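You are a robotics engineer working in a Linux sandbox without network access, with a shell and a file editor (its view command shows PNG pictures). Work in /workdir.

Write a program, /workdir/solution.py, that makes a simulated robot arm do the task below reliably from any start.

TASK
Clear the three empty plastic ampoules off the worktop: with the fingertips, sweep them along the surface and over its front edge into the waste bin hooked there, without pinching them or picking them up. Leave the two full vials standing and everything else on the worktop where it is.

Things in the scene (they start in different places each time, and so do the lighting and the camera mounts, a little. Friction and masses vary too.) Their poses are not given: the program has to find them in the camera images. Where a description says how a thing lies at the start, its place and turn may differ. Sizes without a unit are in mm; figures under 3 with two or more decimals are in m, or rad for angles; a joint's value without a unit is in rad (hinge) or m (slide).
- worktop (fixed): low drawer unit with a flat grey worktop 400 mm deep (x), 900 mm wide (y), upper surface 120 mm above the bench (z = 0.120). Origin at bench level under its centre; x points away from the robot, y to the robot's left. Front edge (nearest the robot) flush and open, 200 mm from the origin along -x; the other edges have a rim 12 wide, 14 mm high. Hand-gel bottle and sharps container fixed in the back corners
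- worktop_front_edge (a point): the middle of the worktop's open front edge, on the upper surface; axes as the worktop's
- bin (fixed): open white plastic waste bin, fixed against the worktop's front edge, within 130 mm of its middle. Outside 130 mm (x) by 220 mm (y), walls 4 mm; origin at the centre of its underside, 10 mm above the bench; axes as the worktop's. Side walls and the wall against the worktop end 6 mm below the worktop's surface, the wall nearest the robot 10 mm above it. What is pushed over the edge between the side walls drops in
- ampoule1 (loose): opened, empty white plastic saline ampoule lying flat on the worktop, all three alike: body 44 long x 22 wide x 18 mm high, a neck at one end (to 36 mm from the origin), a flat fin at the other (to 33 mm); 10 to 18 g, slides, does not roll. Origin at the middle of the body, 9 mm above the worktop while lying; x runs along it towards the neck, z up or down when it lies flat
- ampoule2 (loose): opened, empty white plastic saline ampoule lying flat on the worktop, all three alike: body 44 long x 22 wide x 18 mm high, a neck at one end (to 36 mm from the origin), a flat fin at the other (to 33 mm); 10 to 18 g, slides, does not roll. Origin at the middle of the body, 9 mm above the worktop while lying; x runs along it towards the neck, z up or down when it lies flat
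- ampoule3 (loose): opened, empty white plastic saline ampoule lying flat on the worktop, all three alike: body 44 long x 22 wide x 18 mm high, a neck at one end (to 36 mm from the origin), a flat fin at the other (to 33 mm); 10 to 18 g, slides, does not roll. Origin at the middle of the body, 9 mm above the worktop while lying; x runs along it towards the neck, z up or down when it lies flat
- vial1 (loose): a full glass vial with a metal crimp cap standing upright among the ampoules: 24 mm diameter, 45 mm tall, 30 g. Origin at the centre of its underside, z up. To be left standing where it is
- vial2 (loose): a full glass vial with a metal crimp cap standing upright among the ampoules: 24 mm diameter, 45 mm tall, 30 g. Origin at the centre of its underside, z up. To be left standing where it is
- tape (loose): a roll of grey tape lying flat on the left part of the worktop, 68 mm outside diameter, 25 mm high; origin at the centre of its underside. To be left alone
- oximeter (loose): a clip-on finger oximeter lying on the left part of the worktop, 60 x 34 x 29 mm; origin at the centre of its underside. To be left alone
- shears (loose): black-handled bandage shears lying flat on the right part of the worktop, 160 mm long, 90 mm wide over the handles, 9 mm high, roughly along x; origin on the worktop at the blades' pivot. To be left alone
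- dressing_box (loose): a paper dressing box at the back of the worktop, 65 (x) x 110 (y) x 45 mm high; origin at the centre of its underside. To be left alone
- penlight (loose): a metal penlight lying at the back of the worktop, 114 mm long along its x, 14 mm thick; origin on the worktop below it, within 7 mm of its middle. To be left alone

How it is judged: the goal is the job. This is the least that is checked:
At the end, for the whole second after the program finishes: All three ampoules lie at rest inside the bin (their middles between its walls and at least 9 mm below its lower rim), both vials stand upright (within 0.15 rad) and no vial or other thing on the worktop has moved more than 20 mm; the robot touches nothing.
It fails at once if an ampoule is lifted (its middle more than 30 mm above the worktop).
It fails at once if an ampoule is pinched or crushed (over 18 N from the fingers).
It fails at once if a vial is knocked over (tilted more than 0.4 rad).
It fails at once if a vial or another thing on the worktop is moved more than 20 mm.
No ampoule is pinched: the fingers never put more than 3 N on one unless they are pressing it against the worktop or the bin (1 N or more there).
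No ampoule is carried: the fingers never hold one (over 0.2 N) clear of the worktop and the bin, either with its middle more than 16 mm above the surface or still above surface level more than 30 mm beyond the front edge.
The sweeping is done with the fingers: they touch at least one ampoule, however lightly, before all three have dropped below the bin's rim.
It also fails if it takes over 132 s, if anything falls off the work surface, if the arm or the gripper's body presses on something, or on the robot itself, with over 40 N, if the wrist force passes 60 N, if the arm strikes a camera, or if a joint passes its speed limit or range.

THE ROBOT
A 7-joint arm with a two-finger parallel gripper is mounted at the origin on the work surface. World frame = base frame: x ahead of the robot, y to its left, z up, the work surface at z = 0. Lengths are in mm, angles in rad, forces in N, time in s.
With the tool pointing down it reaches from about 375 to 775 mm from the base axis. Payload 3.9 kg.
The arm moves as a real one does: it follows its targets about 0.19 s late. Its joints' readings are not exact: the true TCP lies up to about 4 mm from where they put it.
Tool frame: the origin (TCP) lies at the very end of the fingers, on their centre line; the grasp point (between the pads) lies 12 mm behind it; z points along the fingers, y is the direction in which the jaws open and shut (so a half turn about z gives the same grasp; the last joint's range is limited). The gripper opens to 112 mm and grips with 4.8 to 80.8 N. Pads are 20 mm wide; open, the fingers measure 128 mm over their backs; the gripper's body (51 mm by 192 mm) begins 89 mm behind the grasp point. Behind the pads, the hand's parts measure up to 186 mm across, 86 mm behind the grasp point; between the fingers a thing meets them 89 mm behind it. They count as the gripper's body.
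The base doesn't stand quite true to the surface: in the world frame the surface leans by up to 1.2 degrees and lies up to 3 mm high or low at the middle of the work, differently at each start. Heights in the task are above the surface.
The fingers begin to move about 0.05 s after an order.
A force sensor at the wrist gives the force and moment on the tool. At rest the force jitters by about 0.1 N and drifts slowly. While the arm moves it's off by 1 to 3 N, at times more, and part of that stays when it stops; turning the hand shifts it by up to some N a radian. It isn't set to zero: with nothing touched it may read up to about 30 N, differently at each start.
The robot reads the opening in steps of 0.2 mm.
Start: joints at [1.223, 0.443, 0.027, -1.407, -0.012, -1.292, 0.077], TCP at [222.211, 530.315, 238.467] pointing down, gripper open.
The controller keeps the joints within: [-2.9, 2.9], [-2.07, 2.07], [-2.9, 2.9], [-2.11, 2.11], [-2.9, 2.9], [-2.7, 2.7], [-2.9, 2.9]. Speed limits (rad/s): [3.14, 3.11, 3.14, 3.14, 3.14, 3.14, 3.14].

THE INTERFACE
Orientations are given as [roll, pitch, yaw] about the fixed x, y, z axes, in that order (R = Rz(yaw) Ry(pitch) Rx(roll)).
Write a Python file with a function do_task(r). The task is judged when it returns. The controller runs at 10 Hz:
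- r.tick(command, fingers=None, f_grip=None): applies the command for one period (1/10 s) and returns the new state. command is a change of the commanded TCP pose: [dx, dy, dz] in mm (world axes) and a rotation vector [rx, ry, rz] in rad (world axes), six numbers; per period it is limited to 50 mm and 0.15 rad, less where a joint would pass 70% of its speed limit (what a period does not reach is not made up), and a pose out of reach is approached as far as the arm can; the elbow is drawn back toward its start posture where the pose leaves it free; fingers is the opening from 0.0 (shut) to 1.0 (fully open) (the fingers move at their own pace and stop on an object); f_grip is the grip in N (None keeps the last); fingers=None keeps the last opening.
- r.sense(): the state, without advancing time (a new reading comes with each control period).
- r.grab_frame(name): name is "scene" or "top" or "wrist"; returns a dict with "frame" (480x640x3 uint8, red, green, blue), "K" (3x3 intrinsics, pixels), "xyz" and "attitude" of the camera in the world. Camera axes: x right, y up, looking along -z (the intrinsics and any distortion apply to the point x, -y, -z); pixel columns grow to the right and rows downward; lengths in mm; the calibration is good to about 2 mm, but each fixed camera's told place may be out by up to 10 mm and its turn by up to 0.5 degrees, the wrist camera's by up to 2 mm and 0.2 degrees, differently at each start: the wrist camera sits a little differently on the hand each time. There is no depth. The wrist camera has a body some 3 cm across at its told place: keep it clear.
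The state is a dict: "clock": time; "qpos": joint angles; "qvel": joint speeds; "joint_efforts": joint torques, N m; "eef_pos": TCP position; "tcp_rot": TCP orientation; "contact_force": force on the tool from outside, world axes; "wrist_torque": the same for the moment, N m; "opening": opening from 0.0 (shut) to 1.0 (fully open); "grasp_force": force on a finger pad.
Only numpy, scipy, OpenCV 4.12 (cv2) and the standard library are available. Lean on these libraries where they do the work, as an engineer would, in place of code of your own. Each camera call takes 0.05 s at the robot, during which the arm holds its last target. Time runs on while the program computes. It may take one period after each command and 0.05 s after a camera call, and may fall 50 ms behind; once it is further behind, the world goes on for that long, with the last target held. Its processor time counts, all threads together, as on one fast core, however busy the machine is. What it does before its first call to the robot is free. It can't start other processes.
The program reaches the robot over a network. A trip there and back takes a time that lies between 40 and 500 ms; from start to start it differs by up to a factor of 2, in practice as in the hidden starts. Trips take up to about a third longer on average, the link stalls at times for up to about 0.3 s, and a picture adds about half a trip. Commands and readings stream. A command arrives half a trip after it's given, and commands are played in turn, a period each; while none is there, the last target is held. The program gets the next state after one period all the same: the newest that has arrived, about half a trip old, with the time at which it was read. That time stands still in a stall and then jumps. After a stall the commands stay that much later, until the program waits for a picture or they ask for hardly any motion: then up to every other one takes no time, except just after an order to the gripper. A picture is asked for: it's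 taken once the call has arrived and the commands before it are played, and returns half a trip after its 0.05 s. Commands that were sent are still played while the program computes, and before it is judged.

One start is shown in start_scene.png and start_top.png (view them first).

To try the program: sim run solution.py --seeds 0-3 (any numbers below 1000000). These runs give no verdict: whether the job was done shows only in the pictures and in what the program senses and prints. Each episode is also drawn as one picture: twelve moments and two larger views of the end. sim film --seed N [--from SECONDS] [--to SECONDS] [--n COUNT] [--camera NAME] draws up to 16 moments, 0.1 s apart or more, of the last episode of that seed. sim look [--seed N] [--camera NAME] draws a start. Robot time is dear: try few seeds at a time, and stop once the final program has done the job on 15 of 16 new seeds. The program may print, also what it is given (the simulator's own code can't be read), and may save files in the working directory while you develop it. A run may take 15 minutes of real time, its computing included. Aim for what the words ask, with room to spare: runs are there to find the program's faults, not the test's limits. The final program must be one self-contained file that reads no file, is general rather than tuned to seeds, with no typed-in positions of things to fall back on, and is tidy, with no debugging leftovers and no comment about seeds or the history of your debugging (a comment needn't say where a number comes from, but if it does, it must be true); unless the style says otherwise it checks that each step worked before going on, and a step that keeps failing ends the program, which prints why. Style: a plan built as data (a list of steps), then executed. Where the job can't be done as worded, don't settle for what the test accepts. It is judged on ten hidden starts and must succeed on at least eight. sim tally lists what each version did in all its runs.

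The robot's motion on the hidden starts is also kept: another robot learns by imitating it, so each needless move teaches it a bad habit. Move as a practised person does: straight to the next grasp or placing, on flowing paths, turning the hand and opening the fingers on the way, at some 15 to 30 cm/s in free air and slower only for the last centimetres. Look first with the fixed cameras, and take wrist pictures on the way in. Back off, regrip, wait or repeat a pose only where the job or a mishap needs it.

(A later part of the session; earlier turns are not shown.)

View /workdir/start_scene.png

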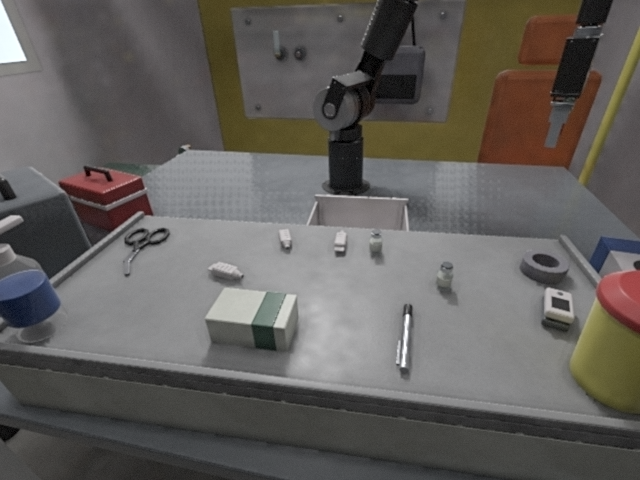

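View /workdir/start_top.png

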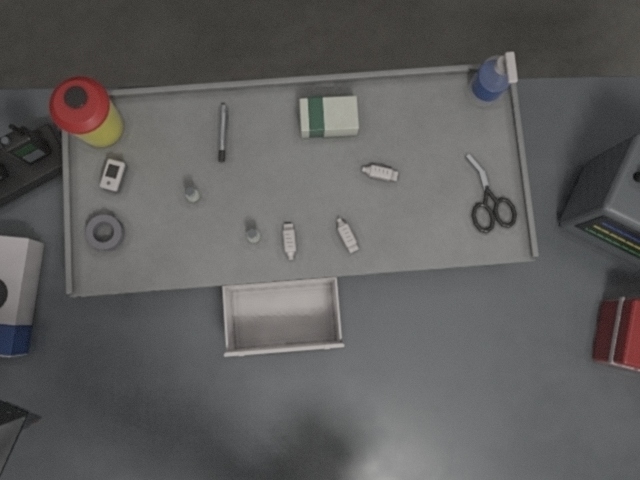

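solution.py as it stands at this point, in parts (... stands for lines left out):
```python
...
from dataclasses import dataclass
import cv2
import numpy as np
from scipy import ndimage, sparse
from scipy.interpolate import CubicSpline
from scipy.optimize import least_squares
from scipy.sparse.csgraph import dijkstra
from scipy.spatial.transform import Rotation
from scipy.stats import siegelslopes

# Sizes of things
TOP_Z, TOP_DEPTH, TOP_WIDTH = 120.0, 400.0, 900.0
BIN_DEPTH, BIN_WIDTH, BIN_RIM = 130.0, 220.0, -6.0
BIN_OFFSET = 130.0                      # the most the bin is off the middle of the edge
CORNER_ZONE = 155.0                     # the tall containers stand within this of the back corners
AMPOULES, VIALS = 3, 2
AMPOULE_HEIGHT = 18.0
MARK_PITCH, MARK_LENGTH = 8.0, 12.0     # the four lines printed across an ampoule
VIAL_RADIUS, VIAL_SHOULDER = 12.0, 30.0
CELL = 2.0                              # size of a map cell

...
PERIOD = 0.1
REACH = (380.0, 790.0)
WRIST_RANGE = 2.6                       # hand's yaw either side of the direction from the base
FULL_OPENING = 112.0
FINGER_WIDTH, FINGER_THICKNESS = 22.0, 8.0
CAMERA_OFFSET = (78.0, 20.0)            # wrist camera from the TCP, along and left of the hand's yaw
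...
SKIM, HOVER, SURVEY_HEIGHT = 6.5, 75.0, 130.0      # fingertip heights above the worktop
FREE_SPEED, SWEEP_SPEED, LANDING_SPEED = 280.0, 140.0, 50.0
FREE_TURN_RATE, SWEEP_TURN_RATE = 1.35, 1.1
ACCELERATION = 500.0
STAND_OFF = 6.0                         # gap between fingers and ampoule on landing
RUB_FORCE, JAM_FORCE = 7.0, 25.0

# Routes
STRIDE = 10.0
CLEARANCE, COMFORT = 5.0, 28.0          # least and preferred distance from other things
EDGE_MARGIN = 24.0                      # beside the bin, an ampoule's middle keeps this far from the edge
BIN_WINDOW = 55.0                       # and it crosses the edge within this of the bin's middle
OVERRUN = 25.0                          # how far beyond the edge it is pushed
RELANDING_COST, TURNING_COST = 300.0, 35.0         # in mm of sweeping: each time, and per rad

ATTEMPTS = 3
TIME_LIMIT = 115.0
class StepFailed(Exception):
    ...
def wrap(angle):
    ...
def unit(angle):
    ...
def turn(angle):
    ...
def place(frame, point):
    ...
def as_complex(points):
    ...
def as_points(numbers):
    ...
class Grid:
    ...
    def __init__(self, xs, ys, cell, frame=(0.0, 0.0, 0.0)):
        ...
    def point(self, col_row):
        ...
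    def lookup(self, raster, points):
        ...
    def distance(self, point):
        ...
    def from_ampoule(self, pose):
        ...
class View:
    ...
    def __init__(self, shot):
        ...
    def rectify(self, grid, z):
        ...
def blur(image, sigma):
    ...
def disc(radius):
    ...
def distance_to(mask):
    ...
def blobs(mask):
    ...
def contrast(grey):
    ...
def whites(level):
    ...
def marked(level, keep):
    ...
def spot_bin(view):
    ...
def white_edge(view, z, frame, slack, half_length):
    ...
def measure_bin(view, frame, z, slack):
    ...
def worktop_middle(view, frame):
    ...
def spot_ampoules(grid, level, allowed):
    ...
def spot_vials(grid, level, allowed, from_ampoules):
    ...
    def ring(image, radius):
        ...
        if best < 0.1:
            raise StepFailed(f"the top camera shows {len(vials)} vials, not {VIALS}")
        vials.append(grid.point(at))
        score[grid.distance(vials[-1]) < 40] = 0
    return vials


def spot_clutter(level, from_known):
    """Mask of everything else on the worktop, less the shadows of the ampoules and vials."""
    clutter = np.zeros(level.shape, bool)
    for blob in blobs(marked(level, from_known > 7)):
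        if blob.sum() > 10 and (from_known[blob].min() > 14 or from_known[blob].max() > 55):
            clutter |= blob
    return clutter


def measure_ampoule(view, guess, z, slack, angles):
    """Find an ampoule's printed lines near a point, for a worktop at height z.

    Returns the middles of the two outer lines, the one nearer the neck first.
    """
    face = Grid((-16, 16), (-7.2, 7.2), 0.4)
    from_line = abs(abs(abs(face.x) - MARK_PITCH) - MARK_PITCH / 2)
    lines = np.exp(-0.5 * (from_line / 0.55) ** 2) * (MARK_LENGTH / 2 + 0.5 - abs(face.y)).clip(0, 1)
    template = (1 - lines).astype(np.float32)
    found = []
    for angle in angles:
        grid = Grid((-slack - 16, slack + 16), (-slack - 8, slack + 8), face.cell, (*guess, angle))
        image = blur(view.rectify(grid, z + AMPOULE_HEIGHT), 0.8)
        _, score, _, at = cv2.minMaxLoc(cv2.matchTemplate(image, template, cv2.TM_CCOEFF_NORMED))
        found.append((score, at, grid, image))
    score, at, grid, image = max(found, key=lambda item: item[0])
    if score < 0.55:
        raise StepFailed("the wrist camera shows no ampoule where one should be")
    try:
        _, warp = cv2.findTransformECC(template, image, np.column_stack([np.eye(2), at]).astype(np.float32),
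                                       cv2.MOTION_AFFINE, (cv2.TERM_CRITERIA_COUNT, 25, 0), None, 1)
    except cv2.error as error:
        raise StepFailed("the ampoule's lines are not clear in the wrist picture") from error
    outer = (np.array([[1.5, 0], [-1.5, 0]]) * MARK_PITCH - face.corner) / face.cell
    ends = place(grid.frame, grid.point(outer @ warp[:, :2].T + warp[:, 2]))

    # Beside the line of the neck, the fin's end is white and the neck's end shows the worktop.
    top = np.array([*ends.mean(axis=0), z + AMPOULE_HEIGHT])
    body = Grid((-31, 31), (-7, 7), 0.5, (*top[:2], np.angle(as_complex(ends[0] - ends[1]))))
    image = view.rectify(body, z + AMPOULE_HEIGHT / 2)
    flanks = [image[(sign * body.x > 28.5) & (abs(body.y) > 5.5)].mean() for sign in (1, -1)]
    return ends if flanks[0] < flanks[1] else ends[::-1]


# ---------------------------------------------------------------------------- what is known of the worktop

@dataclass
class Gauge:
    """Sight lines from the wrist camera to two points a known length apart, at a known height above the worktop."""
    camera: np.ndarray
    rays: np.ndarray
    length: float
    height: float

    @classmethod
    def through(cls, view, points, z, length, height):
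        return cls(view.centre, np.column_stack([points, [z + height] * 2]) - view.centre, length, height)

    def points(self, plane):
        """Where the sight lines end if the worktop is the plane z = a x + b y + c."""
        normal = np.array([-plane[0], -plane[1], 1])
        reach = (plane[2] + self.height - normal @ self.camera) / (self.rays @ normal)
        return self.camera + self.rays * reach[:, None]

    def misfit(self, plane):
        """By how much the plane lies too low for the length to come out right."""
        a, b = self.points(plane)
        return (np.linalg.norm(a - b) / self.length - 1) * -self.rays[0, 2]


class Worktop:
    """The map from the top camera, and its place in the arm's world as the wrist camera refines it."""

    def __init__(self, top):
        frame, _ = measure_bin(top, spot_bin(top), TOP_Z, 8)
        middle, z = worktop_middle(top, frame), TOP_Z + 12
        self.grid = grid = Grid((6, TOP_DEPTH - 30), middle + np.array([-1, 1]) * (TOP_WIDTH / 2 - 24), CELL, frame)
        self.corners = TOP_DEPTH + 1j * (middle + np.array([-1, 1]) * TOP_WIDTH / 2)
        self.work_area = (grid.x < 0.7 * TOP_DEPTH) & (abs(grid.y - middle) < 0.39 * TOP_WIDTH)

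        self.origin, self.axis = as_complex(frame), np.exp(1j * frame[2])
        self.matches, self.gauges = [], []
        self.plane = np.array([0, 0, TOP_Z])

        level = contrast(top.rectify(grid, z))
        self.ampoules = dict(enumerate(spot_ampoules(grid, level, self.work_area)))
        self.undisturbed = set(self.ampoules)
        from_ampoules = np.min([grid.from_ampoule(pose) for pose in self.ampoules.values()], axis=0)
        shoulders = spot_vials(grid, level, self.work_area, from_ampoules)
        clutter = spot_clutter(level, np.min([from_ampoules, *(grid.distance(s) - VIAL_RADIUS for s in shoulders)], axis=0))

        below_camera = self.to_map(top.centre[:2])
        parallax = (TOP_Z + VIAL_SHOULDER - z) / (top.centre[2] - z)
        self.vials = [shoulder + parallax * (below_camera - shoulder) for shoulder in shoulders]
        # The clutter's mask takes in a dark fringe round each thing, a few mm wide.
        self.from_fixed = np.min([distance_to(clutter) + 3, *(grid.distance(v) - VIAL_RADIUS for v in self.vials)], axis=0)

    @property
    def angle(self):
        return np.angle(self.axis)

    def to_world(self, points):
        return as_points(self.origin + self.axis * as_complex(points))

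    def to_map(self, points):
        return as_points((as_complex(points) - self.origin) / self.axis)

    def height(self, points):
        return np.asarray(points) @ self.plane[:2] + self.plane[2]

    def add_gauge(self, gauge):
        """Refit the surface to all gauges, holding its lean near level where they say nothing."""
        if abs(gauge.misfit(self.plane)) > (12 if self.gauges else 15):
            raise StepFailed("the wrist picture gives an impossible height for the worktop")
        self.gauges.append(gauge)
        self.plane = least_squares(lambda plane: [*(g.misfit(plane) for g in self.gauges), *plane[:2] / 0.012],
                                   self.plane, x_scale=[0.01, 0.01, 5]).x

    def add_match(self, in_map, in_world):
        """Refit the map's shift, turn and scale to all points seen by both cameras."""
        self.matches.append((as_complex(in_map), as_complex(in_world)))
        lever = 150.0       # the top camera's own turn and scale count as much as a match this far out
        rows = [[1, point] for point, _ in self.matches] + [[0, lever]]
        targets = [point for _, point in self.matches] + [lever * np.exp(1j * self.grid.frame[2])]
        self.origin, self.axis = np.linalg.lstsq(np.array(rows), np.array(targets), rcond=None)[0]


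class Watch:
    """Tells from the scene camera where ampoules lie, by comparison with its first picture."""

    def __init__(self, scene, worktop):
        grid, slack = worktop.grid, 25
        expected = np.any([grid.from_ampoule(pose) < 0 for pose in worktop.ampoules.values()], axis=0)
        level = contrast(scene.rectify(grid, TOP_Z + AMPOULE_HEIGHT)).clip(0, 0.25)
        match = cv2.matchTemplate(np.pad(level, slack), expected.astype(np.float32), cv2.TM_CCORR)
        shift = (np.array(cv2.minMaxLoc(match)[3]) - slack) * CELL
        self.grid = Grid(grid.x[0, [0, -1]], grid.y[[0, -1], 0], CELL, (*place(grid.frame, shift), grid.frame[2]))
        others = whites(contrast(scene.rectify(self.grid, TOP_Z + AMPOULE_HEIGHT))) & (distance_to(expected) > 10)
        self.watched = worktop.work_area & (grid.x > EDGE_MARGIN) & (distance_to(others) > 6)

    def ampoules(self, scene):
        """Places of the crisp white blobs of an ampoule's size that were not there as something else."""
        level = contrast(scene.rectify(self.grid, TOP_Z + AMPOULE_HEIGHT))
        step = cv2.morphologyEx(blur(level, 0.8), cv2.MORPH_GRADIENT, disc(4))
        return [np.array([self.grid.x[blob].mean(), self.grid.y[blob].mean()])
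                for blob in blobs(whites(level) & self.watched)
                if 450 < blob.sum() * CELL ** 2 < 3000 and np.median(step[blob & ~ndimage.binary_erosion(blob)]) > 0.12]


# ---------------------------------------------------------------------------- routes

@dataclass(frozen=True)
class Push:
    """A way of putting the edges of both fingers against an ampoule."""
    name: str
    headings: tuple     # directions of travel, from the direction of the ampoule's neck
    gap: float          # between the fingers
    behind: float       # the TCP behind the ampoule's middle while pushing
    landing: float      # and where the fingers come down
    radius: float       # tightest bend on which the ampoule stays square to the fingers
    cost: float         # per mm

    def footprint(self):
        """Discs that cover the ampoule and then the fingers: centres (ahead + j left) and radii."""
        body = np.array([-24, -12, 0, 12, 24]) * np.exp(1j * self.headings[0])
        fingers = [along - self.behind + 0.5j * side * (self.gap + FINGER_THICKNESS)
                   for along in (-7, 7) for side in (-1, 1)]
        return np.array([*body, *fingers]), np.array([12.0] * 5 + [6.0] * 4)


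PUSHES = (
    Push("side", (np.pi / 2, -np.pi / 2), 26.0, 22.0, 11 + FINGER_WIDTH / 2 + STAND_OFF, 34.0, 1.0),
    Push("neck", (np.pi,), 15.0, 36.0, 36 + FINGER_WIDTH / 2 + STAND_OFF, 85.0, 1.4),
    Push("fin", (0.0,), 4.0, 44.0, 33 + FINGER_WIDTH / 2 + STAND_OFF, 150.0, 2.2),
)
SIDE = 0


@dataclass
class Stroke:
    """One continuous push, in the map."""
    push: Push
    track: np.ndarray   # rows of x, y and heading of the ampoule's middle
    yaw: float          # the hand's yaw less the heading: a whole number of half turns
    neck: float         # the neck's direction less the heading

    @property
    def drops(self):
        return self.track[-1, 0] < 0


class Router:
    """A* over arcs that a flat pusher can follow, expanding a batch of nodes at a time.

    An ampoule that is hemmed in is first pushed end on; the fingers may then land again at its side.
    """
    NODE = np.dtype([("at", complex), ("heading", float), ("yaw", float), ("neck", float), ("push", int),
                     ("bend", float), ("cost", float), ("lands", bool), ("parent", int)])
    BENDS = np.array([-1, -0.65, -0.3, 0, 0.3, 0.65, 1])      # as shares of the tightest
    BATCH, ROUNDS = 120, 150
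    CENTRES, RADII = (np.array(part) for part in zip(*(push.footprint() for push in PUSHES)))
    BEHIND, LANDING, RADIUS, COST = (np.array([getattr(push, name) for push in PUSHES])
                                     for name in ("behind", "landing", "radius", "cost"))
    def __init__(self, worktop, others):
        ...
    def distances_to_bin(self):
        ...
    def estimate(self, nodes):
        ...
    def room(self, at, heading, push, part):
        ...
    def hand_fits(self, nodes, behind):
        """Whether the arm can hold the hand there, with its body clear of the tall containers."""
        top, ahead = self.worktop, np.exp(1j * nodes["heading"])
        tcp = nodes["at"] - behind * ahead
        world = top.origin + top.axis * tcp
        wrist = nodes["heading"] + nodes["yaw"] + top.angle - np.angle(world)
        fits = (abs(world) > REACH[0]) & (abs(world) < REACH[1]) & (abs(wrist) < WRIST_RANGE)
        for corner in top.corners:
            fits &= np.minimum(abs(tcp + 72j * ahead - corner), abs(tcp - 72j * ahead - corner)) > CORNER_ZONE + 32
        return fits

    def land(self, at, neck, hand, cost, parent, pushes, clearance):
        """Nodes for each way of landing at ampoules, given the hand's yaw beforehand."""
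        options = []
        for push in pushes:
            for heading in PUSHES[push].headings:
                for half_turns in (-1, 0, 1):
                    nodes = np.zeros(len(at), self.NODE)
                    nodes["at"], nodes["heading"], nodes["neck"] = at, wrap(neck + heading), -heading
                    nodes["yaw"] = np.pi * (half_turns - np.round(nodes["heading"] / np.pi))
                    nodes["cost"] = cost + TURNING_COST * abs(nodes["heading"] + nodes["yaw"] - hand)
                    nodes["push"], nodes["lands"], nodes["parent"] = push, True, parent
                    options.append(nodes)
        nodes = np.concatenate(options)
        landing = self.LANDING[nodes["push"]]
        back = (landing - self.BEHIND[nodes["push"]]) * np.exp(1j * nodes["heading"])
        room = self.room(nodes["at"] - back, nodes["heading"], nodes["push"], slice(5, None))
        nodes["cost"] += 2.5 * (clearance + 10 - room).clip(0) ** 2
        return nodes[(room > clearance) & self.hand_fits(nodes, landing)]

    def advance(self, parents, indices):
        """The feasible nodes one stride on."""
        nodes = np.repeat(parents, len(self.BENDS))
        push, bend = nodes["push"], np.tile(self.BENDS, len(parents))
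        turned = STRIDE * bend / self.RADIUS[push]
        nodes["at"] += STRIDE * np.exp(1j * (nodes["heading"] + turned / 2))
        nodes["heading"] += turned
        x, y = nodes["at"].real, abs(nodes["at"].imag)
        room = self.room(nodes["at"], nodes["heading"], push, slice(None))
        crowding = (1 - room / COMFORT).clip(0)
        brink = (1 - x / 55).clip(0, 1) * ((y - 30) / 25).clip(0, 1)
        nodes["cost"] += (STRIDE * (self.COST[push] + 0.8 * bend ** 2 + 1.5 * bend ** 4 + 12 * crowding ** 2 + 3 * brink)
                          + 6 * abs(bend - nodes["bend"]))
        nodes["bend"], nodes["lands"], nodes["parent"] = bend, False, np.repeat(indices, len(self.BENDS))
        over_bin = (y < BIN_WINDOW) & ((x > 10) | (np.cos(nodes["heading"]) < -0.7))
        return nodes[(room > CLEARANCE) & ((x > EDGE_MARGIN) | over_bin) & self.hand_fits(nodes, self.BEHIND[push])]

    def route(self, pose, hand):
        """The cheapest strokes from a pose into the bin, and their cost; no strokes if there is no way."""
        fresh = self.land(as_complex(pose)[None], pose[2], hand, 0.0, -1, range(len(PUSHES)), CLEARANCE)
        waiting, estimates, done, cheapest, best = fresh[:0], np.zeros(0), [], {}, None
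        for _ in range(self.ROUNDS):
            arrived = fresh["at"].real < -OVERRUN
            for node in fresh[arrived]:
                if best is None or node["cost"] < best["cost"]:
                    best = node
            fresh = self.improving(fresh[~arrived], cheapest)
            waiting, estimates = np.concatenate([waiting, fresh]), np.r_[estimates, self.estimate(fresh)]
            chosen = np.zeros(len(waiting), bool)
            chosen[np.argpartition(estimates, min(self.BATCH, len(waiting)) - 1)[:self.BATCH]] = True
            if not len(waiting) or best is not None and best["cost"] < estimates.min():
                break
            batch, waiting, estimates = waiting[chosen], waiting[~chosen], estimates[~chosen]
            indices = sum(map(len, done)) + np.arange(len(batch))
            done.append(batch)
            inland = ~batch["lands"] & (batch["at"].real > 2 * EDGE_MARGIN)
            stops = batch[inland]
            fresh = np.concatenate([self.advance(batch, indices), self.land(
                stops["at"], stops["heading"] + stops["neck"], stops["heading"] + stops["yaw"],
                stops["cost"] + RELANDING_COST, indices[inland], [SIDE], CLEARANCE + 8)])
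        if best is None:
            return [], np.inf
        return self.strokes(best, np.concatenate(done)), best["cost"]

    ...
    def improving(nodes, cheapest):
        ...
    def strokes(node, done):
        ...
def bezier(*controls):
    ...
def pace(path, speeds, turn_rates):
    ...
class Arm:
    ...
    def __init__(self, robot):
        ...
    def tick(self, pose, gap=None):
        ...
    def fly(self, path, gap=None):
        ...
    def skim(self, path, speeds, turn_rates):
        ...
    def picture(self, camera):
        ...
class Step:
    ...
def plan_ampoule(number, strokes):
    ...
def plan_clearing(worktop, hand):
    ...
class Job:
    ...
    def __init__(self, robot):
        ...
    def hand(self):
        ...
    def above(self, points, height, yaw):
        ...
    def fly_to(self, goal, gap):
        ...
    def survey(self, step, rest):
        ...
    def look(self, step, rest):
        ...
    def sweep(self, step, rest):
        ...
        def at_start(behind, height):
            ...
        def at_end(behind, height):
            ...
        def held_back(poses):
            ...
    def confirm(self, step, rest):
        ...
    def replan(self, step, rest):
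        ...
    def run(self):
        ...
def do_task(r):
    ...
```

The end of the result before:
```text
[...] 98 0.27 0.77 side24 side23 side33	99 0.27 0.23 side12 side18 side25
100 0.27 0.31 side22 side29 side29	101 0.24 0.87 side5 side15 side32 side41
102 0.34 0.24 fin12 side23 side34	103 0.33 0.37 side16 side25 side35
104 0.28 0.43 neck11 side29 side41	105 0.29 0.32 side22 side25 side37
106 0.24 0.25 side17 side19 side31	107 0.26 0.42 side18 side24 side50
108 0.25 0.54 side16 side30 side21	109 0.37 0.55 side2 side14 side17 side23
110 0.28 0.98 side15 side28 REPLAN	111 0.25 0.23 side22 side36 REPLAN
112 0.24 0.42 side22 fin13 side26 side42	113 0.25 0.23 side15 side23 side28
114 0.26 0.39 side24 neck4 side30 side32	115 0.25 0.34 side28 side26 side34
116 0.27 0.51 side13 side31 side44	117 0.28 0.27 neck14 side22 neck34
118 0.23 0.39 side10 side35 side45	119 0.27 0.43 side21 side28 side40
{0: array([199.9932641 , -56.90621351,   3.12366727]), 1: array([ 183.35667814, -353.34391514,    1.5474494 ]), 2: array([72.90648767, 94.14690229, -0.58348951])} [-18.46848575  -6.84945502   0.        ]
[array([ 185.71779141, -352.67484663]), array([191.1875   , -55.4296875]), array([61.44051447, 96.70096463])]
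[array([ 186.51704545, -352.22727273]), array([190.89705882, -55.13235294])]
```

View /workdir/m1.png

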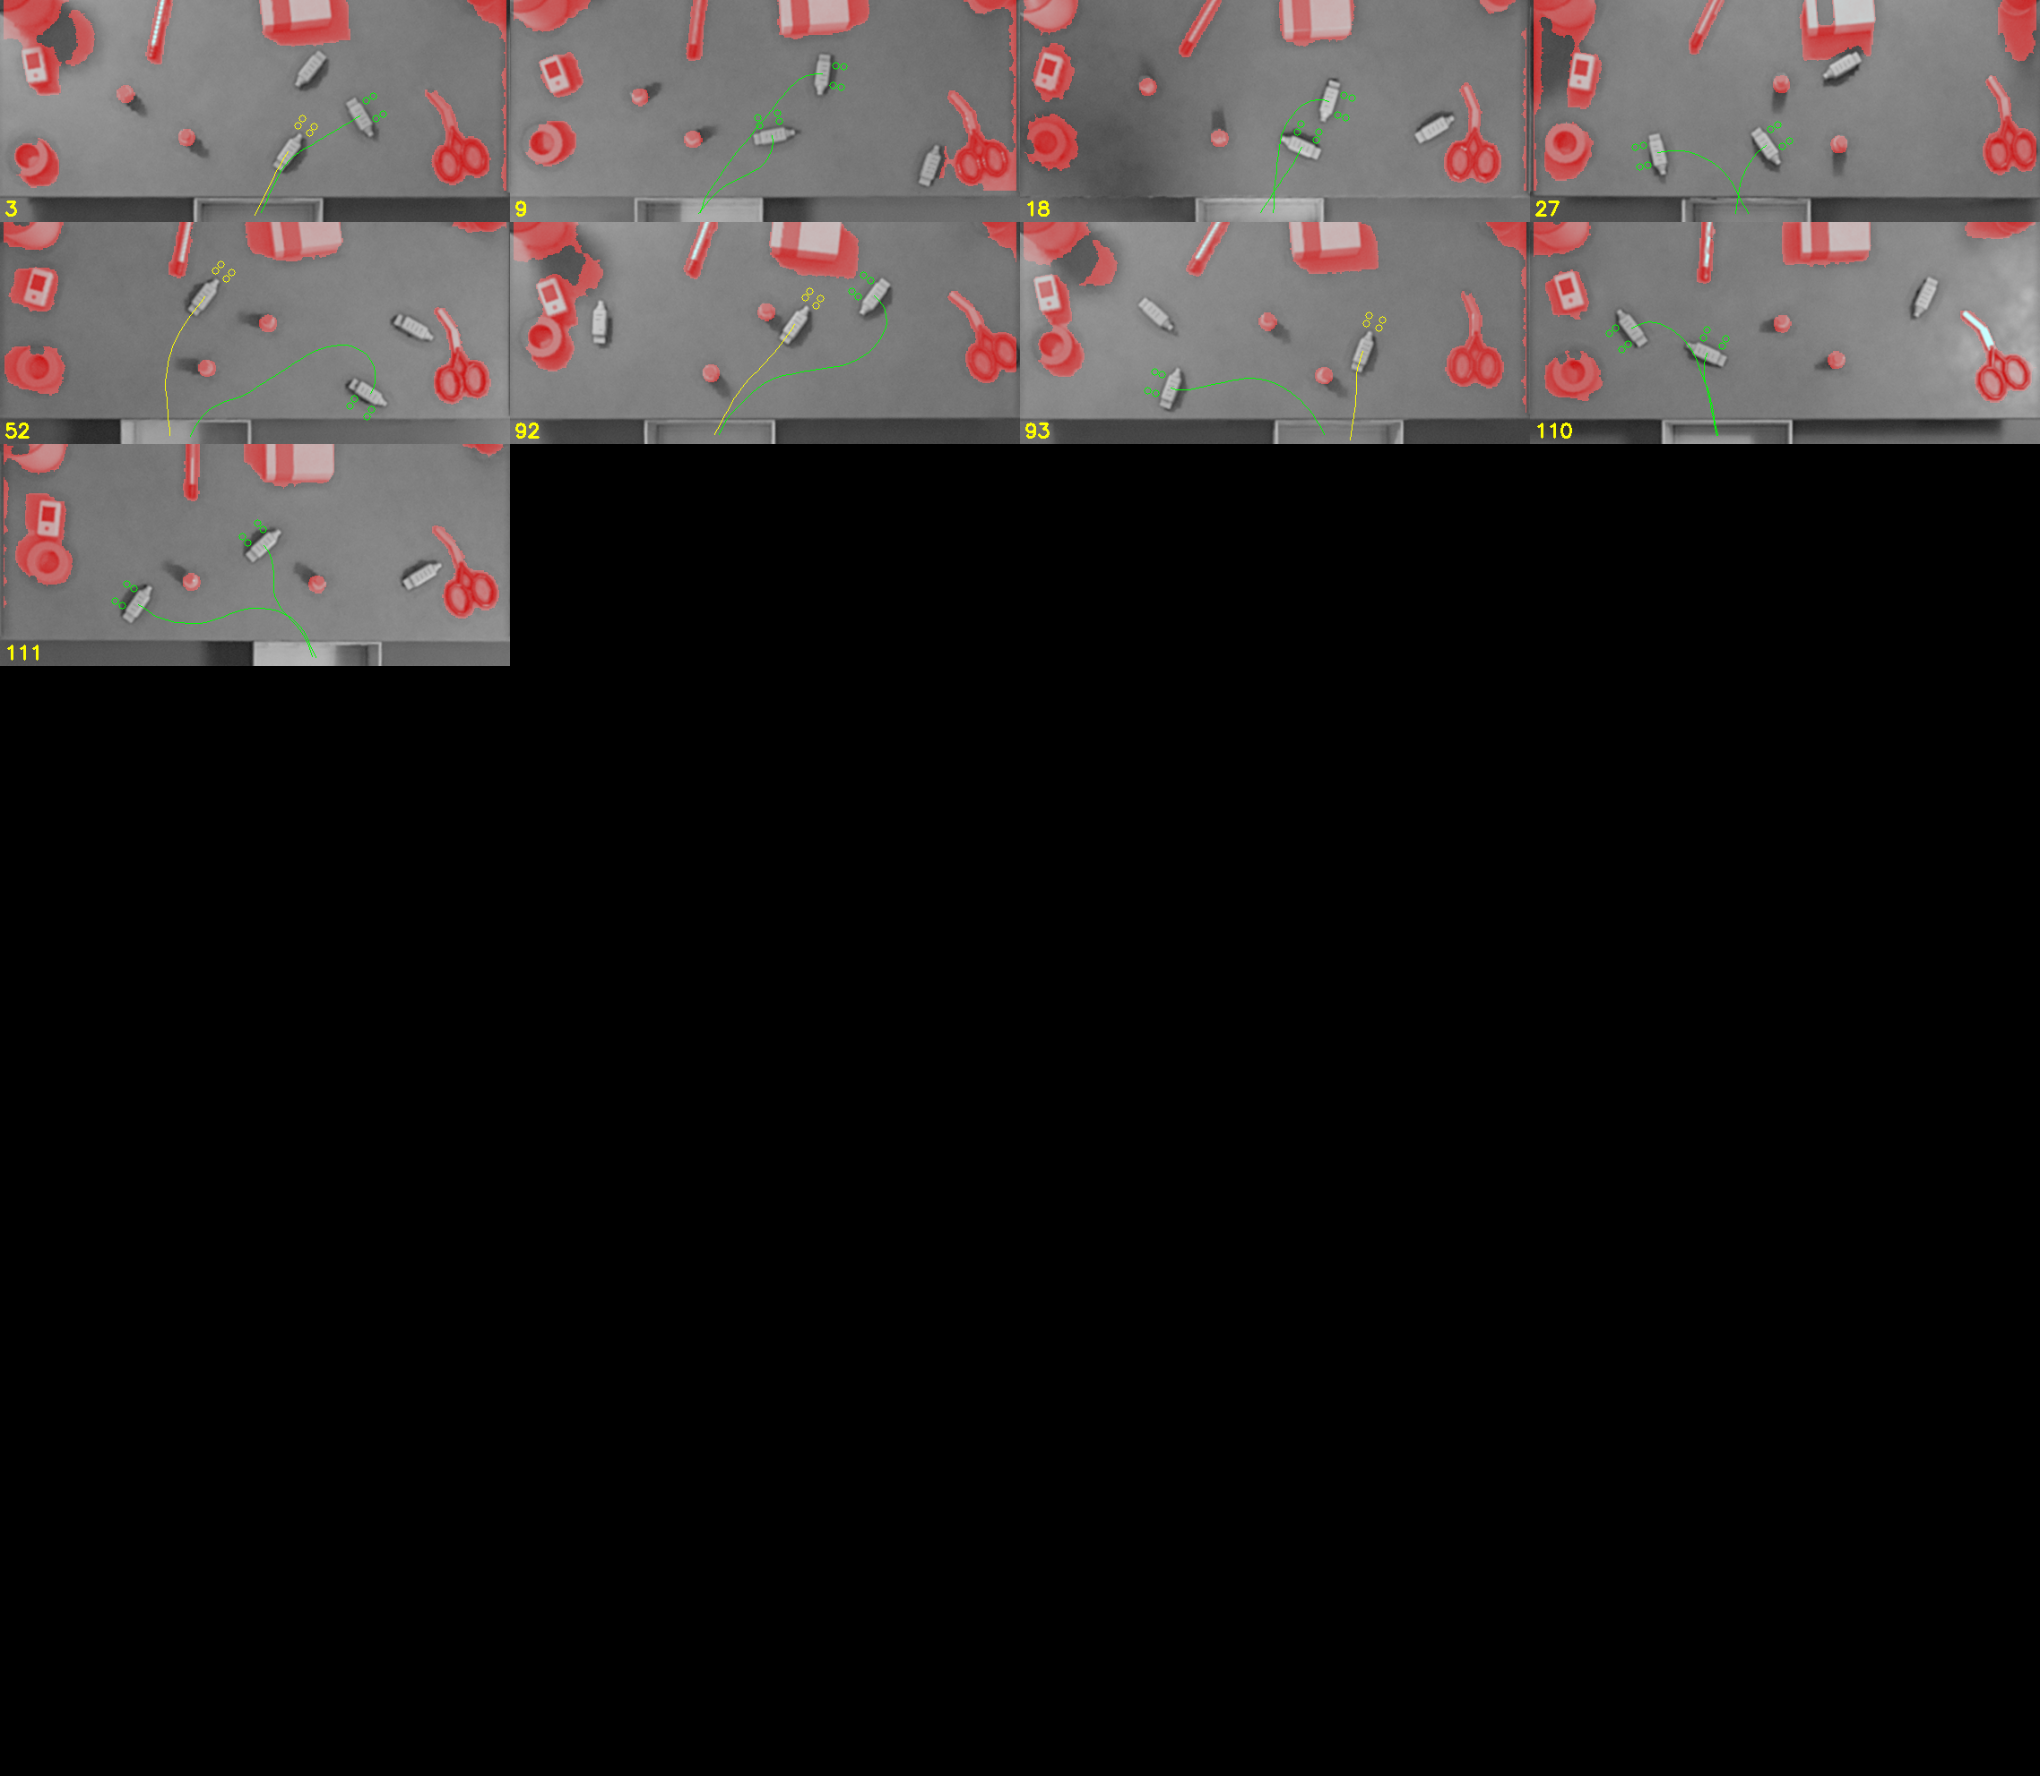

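```bash
cd /workdir; python3 - <<'E'
s=open('solution.py').read()
def rep(a,b,c=1):
    global s
    assert s.count(a)>=1,a
    s=s.replace(a,b)
rep("CORNER_ZONE = 155.0                     # the tall containers stand within this of the back corners","CORNER_ZONES = (115.0, 155.0)           # the tall containers fill this much of the right and left back corners\nBOX_TOP, BOX_HEIGHT = 65.0 * 110.0, 45.0")
rep("for corner in top.corners:","for corner, zone in zip(top.corners, CORNER_ZONES):")
rep("> CORNER_ZONE + 32","> zone + 32")
rep("CLEARANCE, COMFORT = 5.0, 28.0","CLEARANCE, COMFORT = 3.0, 28.0")
rep("2.5 * (clearance + 10 - room).clip(0) ** 2","3 * (clearance + 12 - room).clip(0) ** 2")
rep("12 * crowding ** 2 + 3 * brink","12 * crowding ** 2 + 30 * crowding ** 8 + 3 * brink")
rep("CLEARANCE + 8)","CLEARANCE + 10)")
a=s.index("def spot_clutter"); b=s.index("def measure_ampoule")
s=s[:a]+'''def spot_clutter(level, from_known, box_foot):
    """Mask of everything else on the worktop, less the shadows of the ampoules, vials and dressing box.

    box_foot gives, for cells that show the box's top, the cells below them on the worktop.
    """
    clutter, white = np.zeros(level.shape, bool), whites(level)
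    for blob in blobs(marked(level, from_known > 14)):
        if blob.sum() <= 10 or from_known[blob].min() < 20 and from_known[blob].max() < 55:
            continue
        top = np.argwhere(blob & white)[:, ::-1].astype(np.int32)
        if 0.6 < len(top) * CELL ** 2 / BOX_TOP < 1.3 and blob.sum() * CELL ** 2 < 2.5 * BOX_TOP \\
                and 0.9 < cv2.contourArea(cv2.convexHull(top)) * CELL ** 2 / BOX_TOP < 1.4:
            hull = cv2.convexHull(np.vstack([top, box_foot(top)]).astype(np.int32))
            blob = cv2.dilate(cv2.fillConvexPoly(np.zeros(level.shape, np.uint8), hull, 1), disc(4)) > 0
        clutter |= blob
    return clutter


'''+s[b:]
a=s.index("        clutter = spot_clutter(level, np.min"); b=s.index("        # The clutter's mask")
s=s[:a]+'''
        def under(points, height):
            """Where things stand whose points at some height show at these places."""
            return points + (TOP_Z + height - z) / (top.centre[2] - z) * (self.to_map(top.centre[:2]) - points)

        self.vials = under(np.array(shoulders), VIAL_SHOULDER)
        from_known = np.min([from_ampoules, *(grid.distance(s) - VIAL_RADIUS + 6 for s in shoulders)], axis=0)
        clutter = spot_clutter(level, from_known,
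                               lambda cells: (under(grid.point(cells), BOX_HEIGHT) - grid.corner) / CELL)
'''+s[b:]
rep('''    cost: float         # per mm
''','''    slant: float        # how far off square it may be driven without slipping
    cost: float         # per mm
''')
rep("34.0, 1.0)","34.0, 0.33, 1.0)"); rep("85.0, 1.4)","85.0, 0.0, 1.4)"); rep("150.0, 2.2)","150.0, 0.0, 2.2)")
rep('''    BENDS = np.array([-1, -0.65, -0.3, 0, 0.3, 0.65, 1])      # as shares of the tightest
''','''    BENDS = np.array([-1, -0.65, -0.3, 0, 0.3, 0.65, 1, -0.65, 0, 0, 0.65])     # as shares of the most allowed
    SLANTS = np.array([0, 0, 0, 0, 0, 0, 0, -1, -1, 1, 1])
''')
rep('("bend", float), ("cost"','("bend", float), ("slant", float), ("cost"')
rep('''    BEHIND, LANDING, RADIUS, COST = (np.array([getattr(push, name) for push in PUSHES])
                                     for name in ("behind", "landing", "radius", "cost"))''','''    BEHIND, LANDING, RADIUS, SLANT, COST = (np.array([getattr(push, name) for push in PUSHES])
                                            for name in ("behind", "landing", "radius", "slant", "cost"))''')
rep('''        turned = STRIDE * bend / self.RADIUS[push]
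        nodes["at"] += STRIDE * np.exp(1j * (nodes["heading"] + turned / 2))''','''        slant = np.tile(self.SLANTS, len(parents)) * self.SLANT[push]
        turned = STRIDE * bend / self.RADIUS[push]
        nodes["at"] += STRIDE * np.exp(1j * (nodes["heading"] + turned / 2 + slant))''')
a=s.index('        nodes["cost"] += (STRIDE'); b=s.index("        over_bin =")
s=s[:a]+'''        strain = 0.8 * bend ** 2 + 1.5 * bend ** 4 + 4 * abs(slant)
        nodes["cost"] += STRIDE * (self.COST[push] + strain + 12 * crowding ** 2 + 30 * crowding ** 8 + 3 * brink)
        nodes["cost"] += 6 * abs(bend - nodes["bend"]) + 80 * abs(slant - nodes["slant"]) * ~nodes["lands"]
        nodes["bend"], nodes["slant"], nodes["lands"] = bend, slant, False
        nodes["parent"] = np.repeat(indices, len(self.BENDS))
'''+s[b:]
open('solution.py','w').write(s)
E
OMP_NUM_THREADS=1 python3 t4.py "range(120)" > o.txt; paste - - - < o.txt;  OMP_NUM_THREADS=1 python3 t4.py "[3,9,18,27,52,92,93,110,111,14,15,19,44,49,57,62,101,109,38,22,41,33,25,12,$(grep REPLAN o.txt | cut -d' ' -f1 | paste -sd,)]" >/dev/null
```

View /workdir/m1.png

```text
0 0.43 0.65 side15 side27 side46	1 0.36 0.66 side26 neck26 side31	2 0.37 0.62 side11 side25 side42
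3 0.38 0.48 neck13 side25 side28	4 0.34 0.56 side18 side29 side39	5 0.37 0.42 neck15 side24 side26
6 0.36 0.59 side22 side27 side34	7 0.34 0.42 side9 side30 side28	8 0.30 1.16 side23 neck24 side39
9 0.28 0.85 side20 side33 fin18 side48	10 0.37 0.40 side12 side22 side25	11 0.39 0.43 side16 side17 fin6 side26
12 0.38 0.74 side17 side30 side45	13 0.31 0.71 side30 side25 side37	14 0.37 1.79 side31 side31 side43
15 0.40 0.75 side4 side16 side19 side29	16 0.37 0.41 side12 side18 side25	17 0.38 0.51 neck15 side26 side27
18 0.43 0.33 side14 side26 REPLAN	19 0.36 0.47 side10 side20 side4 side27	20 0.37 1.00 side24 side29 side35
21 0.38 2.08 side20 side21 side44	22 0.38 1.24 fin3 side26 neck26 side47	23 0.40 0.39 side13 side17 side25
24 0.37 1.55 side20 side28 side41	25 0.37 0.56 side21 neck25 side28	26 0.36 0.51 side14 side24 side32
27 0.45 0.50 side14 side21 side32	28 0.38 0.43 fin9 neck22 side25	29 0.42 0.53 side11 side24 side38
30 0.36 0.77 side31 side23 side38	31 0.34 0.77 fin4 side20 side35 side39	32 0.34 0.46 side20 side19 side24
33 0.32 1.53 side20 side29 side39	34 0.38 0.34 side13 side16 side25	35 0.35 0.78 side17 side31 side37
36 0.37 0.82 side24 side31 side40	37 0.38 0.41 neck11 side23 side24	38 0.36 0.44 side17 side19 side33
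39 0.36 0.43 side13 side25 side29	40 0.31 0.57 side8 side37 side44	41 0.31 0.46 side10 side19 side39
42 0.39 0.59 side10 side23 side41	43 0.37 0.66 side25 side30 side39	44 0.30 2.27 side4 side26 side22 side34
45 0.36 0.71 side18 side27 side45	46 0.37 0.65 neck16 side18 side47	47 0.38 0.40 side18 side15 side28
48 0.38 0.62 side21 side30 side38	49 0.30 0.48 fin6 side12 side18 side36	50 0.38 0.75 neck14 side21 side43
51 0.42 0.39 side13 side19 side25	52 0.42 1.31 neck26 side43 REPLAN	53 0.37 0.57 neck20 side26 side33
54 0.39 0.55 side16 side24 side32	55 0.38 1.36 side22 side27 side38	56 0.38 0.79 side19 side27 side43
57 0.31 1.13 side31 side23 fin6 side40	58 0.41 0.71 side18 side31 side40	59 0.37 0.43 side11 side22 side30
60 0.37 0.75 side22 side34 side27	61 0.32 0.59 side17 side26 side41	62 0.40 2.99 side20 side33 side35
63 0.38 0.49 side21 side21 side27	64 0.35 1.60 side31 side29 side48	65 0.41 1.19 neck17 side30 side33
66 0.38 0.66 side22 side28 side30	67 0.41 0.78 fin11 side32 side40	68 0.39 0.51 side20 side26 side26
69 0.39 0.53 side17 side19 side33	70 0.37 0.62 side19 side30 side30	71 0.41 0.79 side24 side31 side33
72 0.38 0.56 side22 side29 side27	73 0.39 0.52 neck10 side19 side35	74 0.40 0.55 side22 side27 side31
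75 0.42 0.72 side15 side22 side42	76 0.40 0.71 side20 side24 side46	77 0.35 0.55 side10 side17 side42
78 0.38 0.54 side13 side21 side33	79 0.40 0.70 side12 side28 side46	80 0.41 0.63 side11 side26 side37
81 0.41 0.63 side20 side26 side36	82 0.39 0.46 side14 side22 side34	83 0.37 0.65 side20 side28 neck6 side27
84 0.38 0.52 neck14 side26 side28	85 0.39 0.62 side19 side24 side31	86 0.42 0.64 side15 side33 side29
87 0.41 0.46 side18 side20 side20	88 0.38 0.48 side15 side23 side30	89 0.38 0.70 side19 side25 side45
90 0.39 0.45 side14 side26 side28	91 0.40 0.71 side19 side26 side47	92 0.39 0.90 neck24 side38 REPLAN
93 0.39 3.36 side18 side31 REPLAN	94 0.38 1.18 side24 side32 side42	95 0.37 0.48 side16 neck18 side30
96 0.38 0.57 side18 side23 side35	97 0.37 1.29 neck15 side32 side45	98 0.37 1.71 side25 side23 side33
99 0.37 0.35 side12 side18 side25	100 0.36 0.61 side22 side29 side29	101 0.35 1.61 side5 side15 side32 side42
102 0.39 0.52 fin12 side23 side35	103 0.39 0.56 side16 side25 side35	104 0.38 0.65 neck11 side29 side41
105 0.35 0.66 side22 side25 side37	106 0.39 0.50 side17 side18 side31	107 0.39 0.69 side18 side24 side50
108 0.36 1.44 side16 side30 side21	109 0.39 0.38 side15 side17 side23	110 0.40 2.10 side15 side29 REPLAN
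111 0.38 0.46 side22 side36 REPLAN	112 0.35 0.87 side22 side26 side41	113 0.39 0.48 side15 side23 side28
114 0.37 0.64 side24 side29 side31	115 0.43 0.82 side28 side26 side34	116 0.38 0.82 side13 side31 side44
117 0.34 0.46 neck14 side22 neck34	118 0.36 0.74 side10 side35 side45	119 0.39 0.69 side21 side28 side40
```

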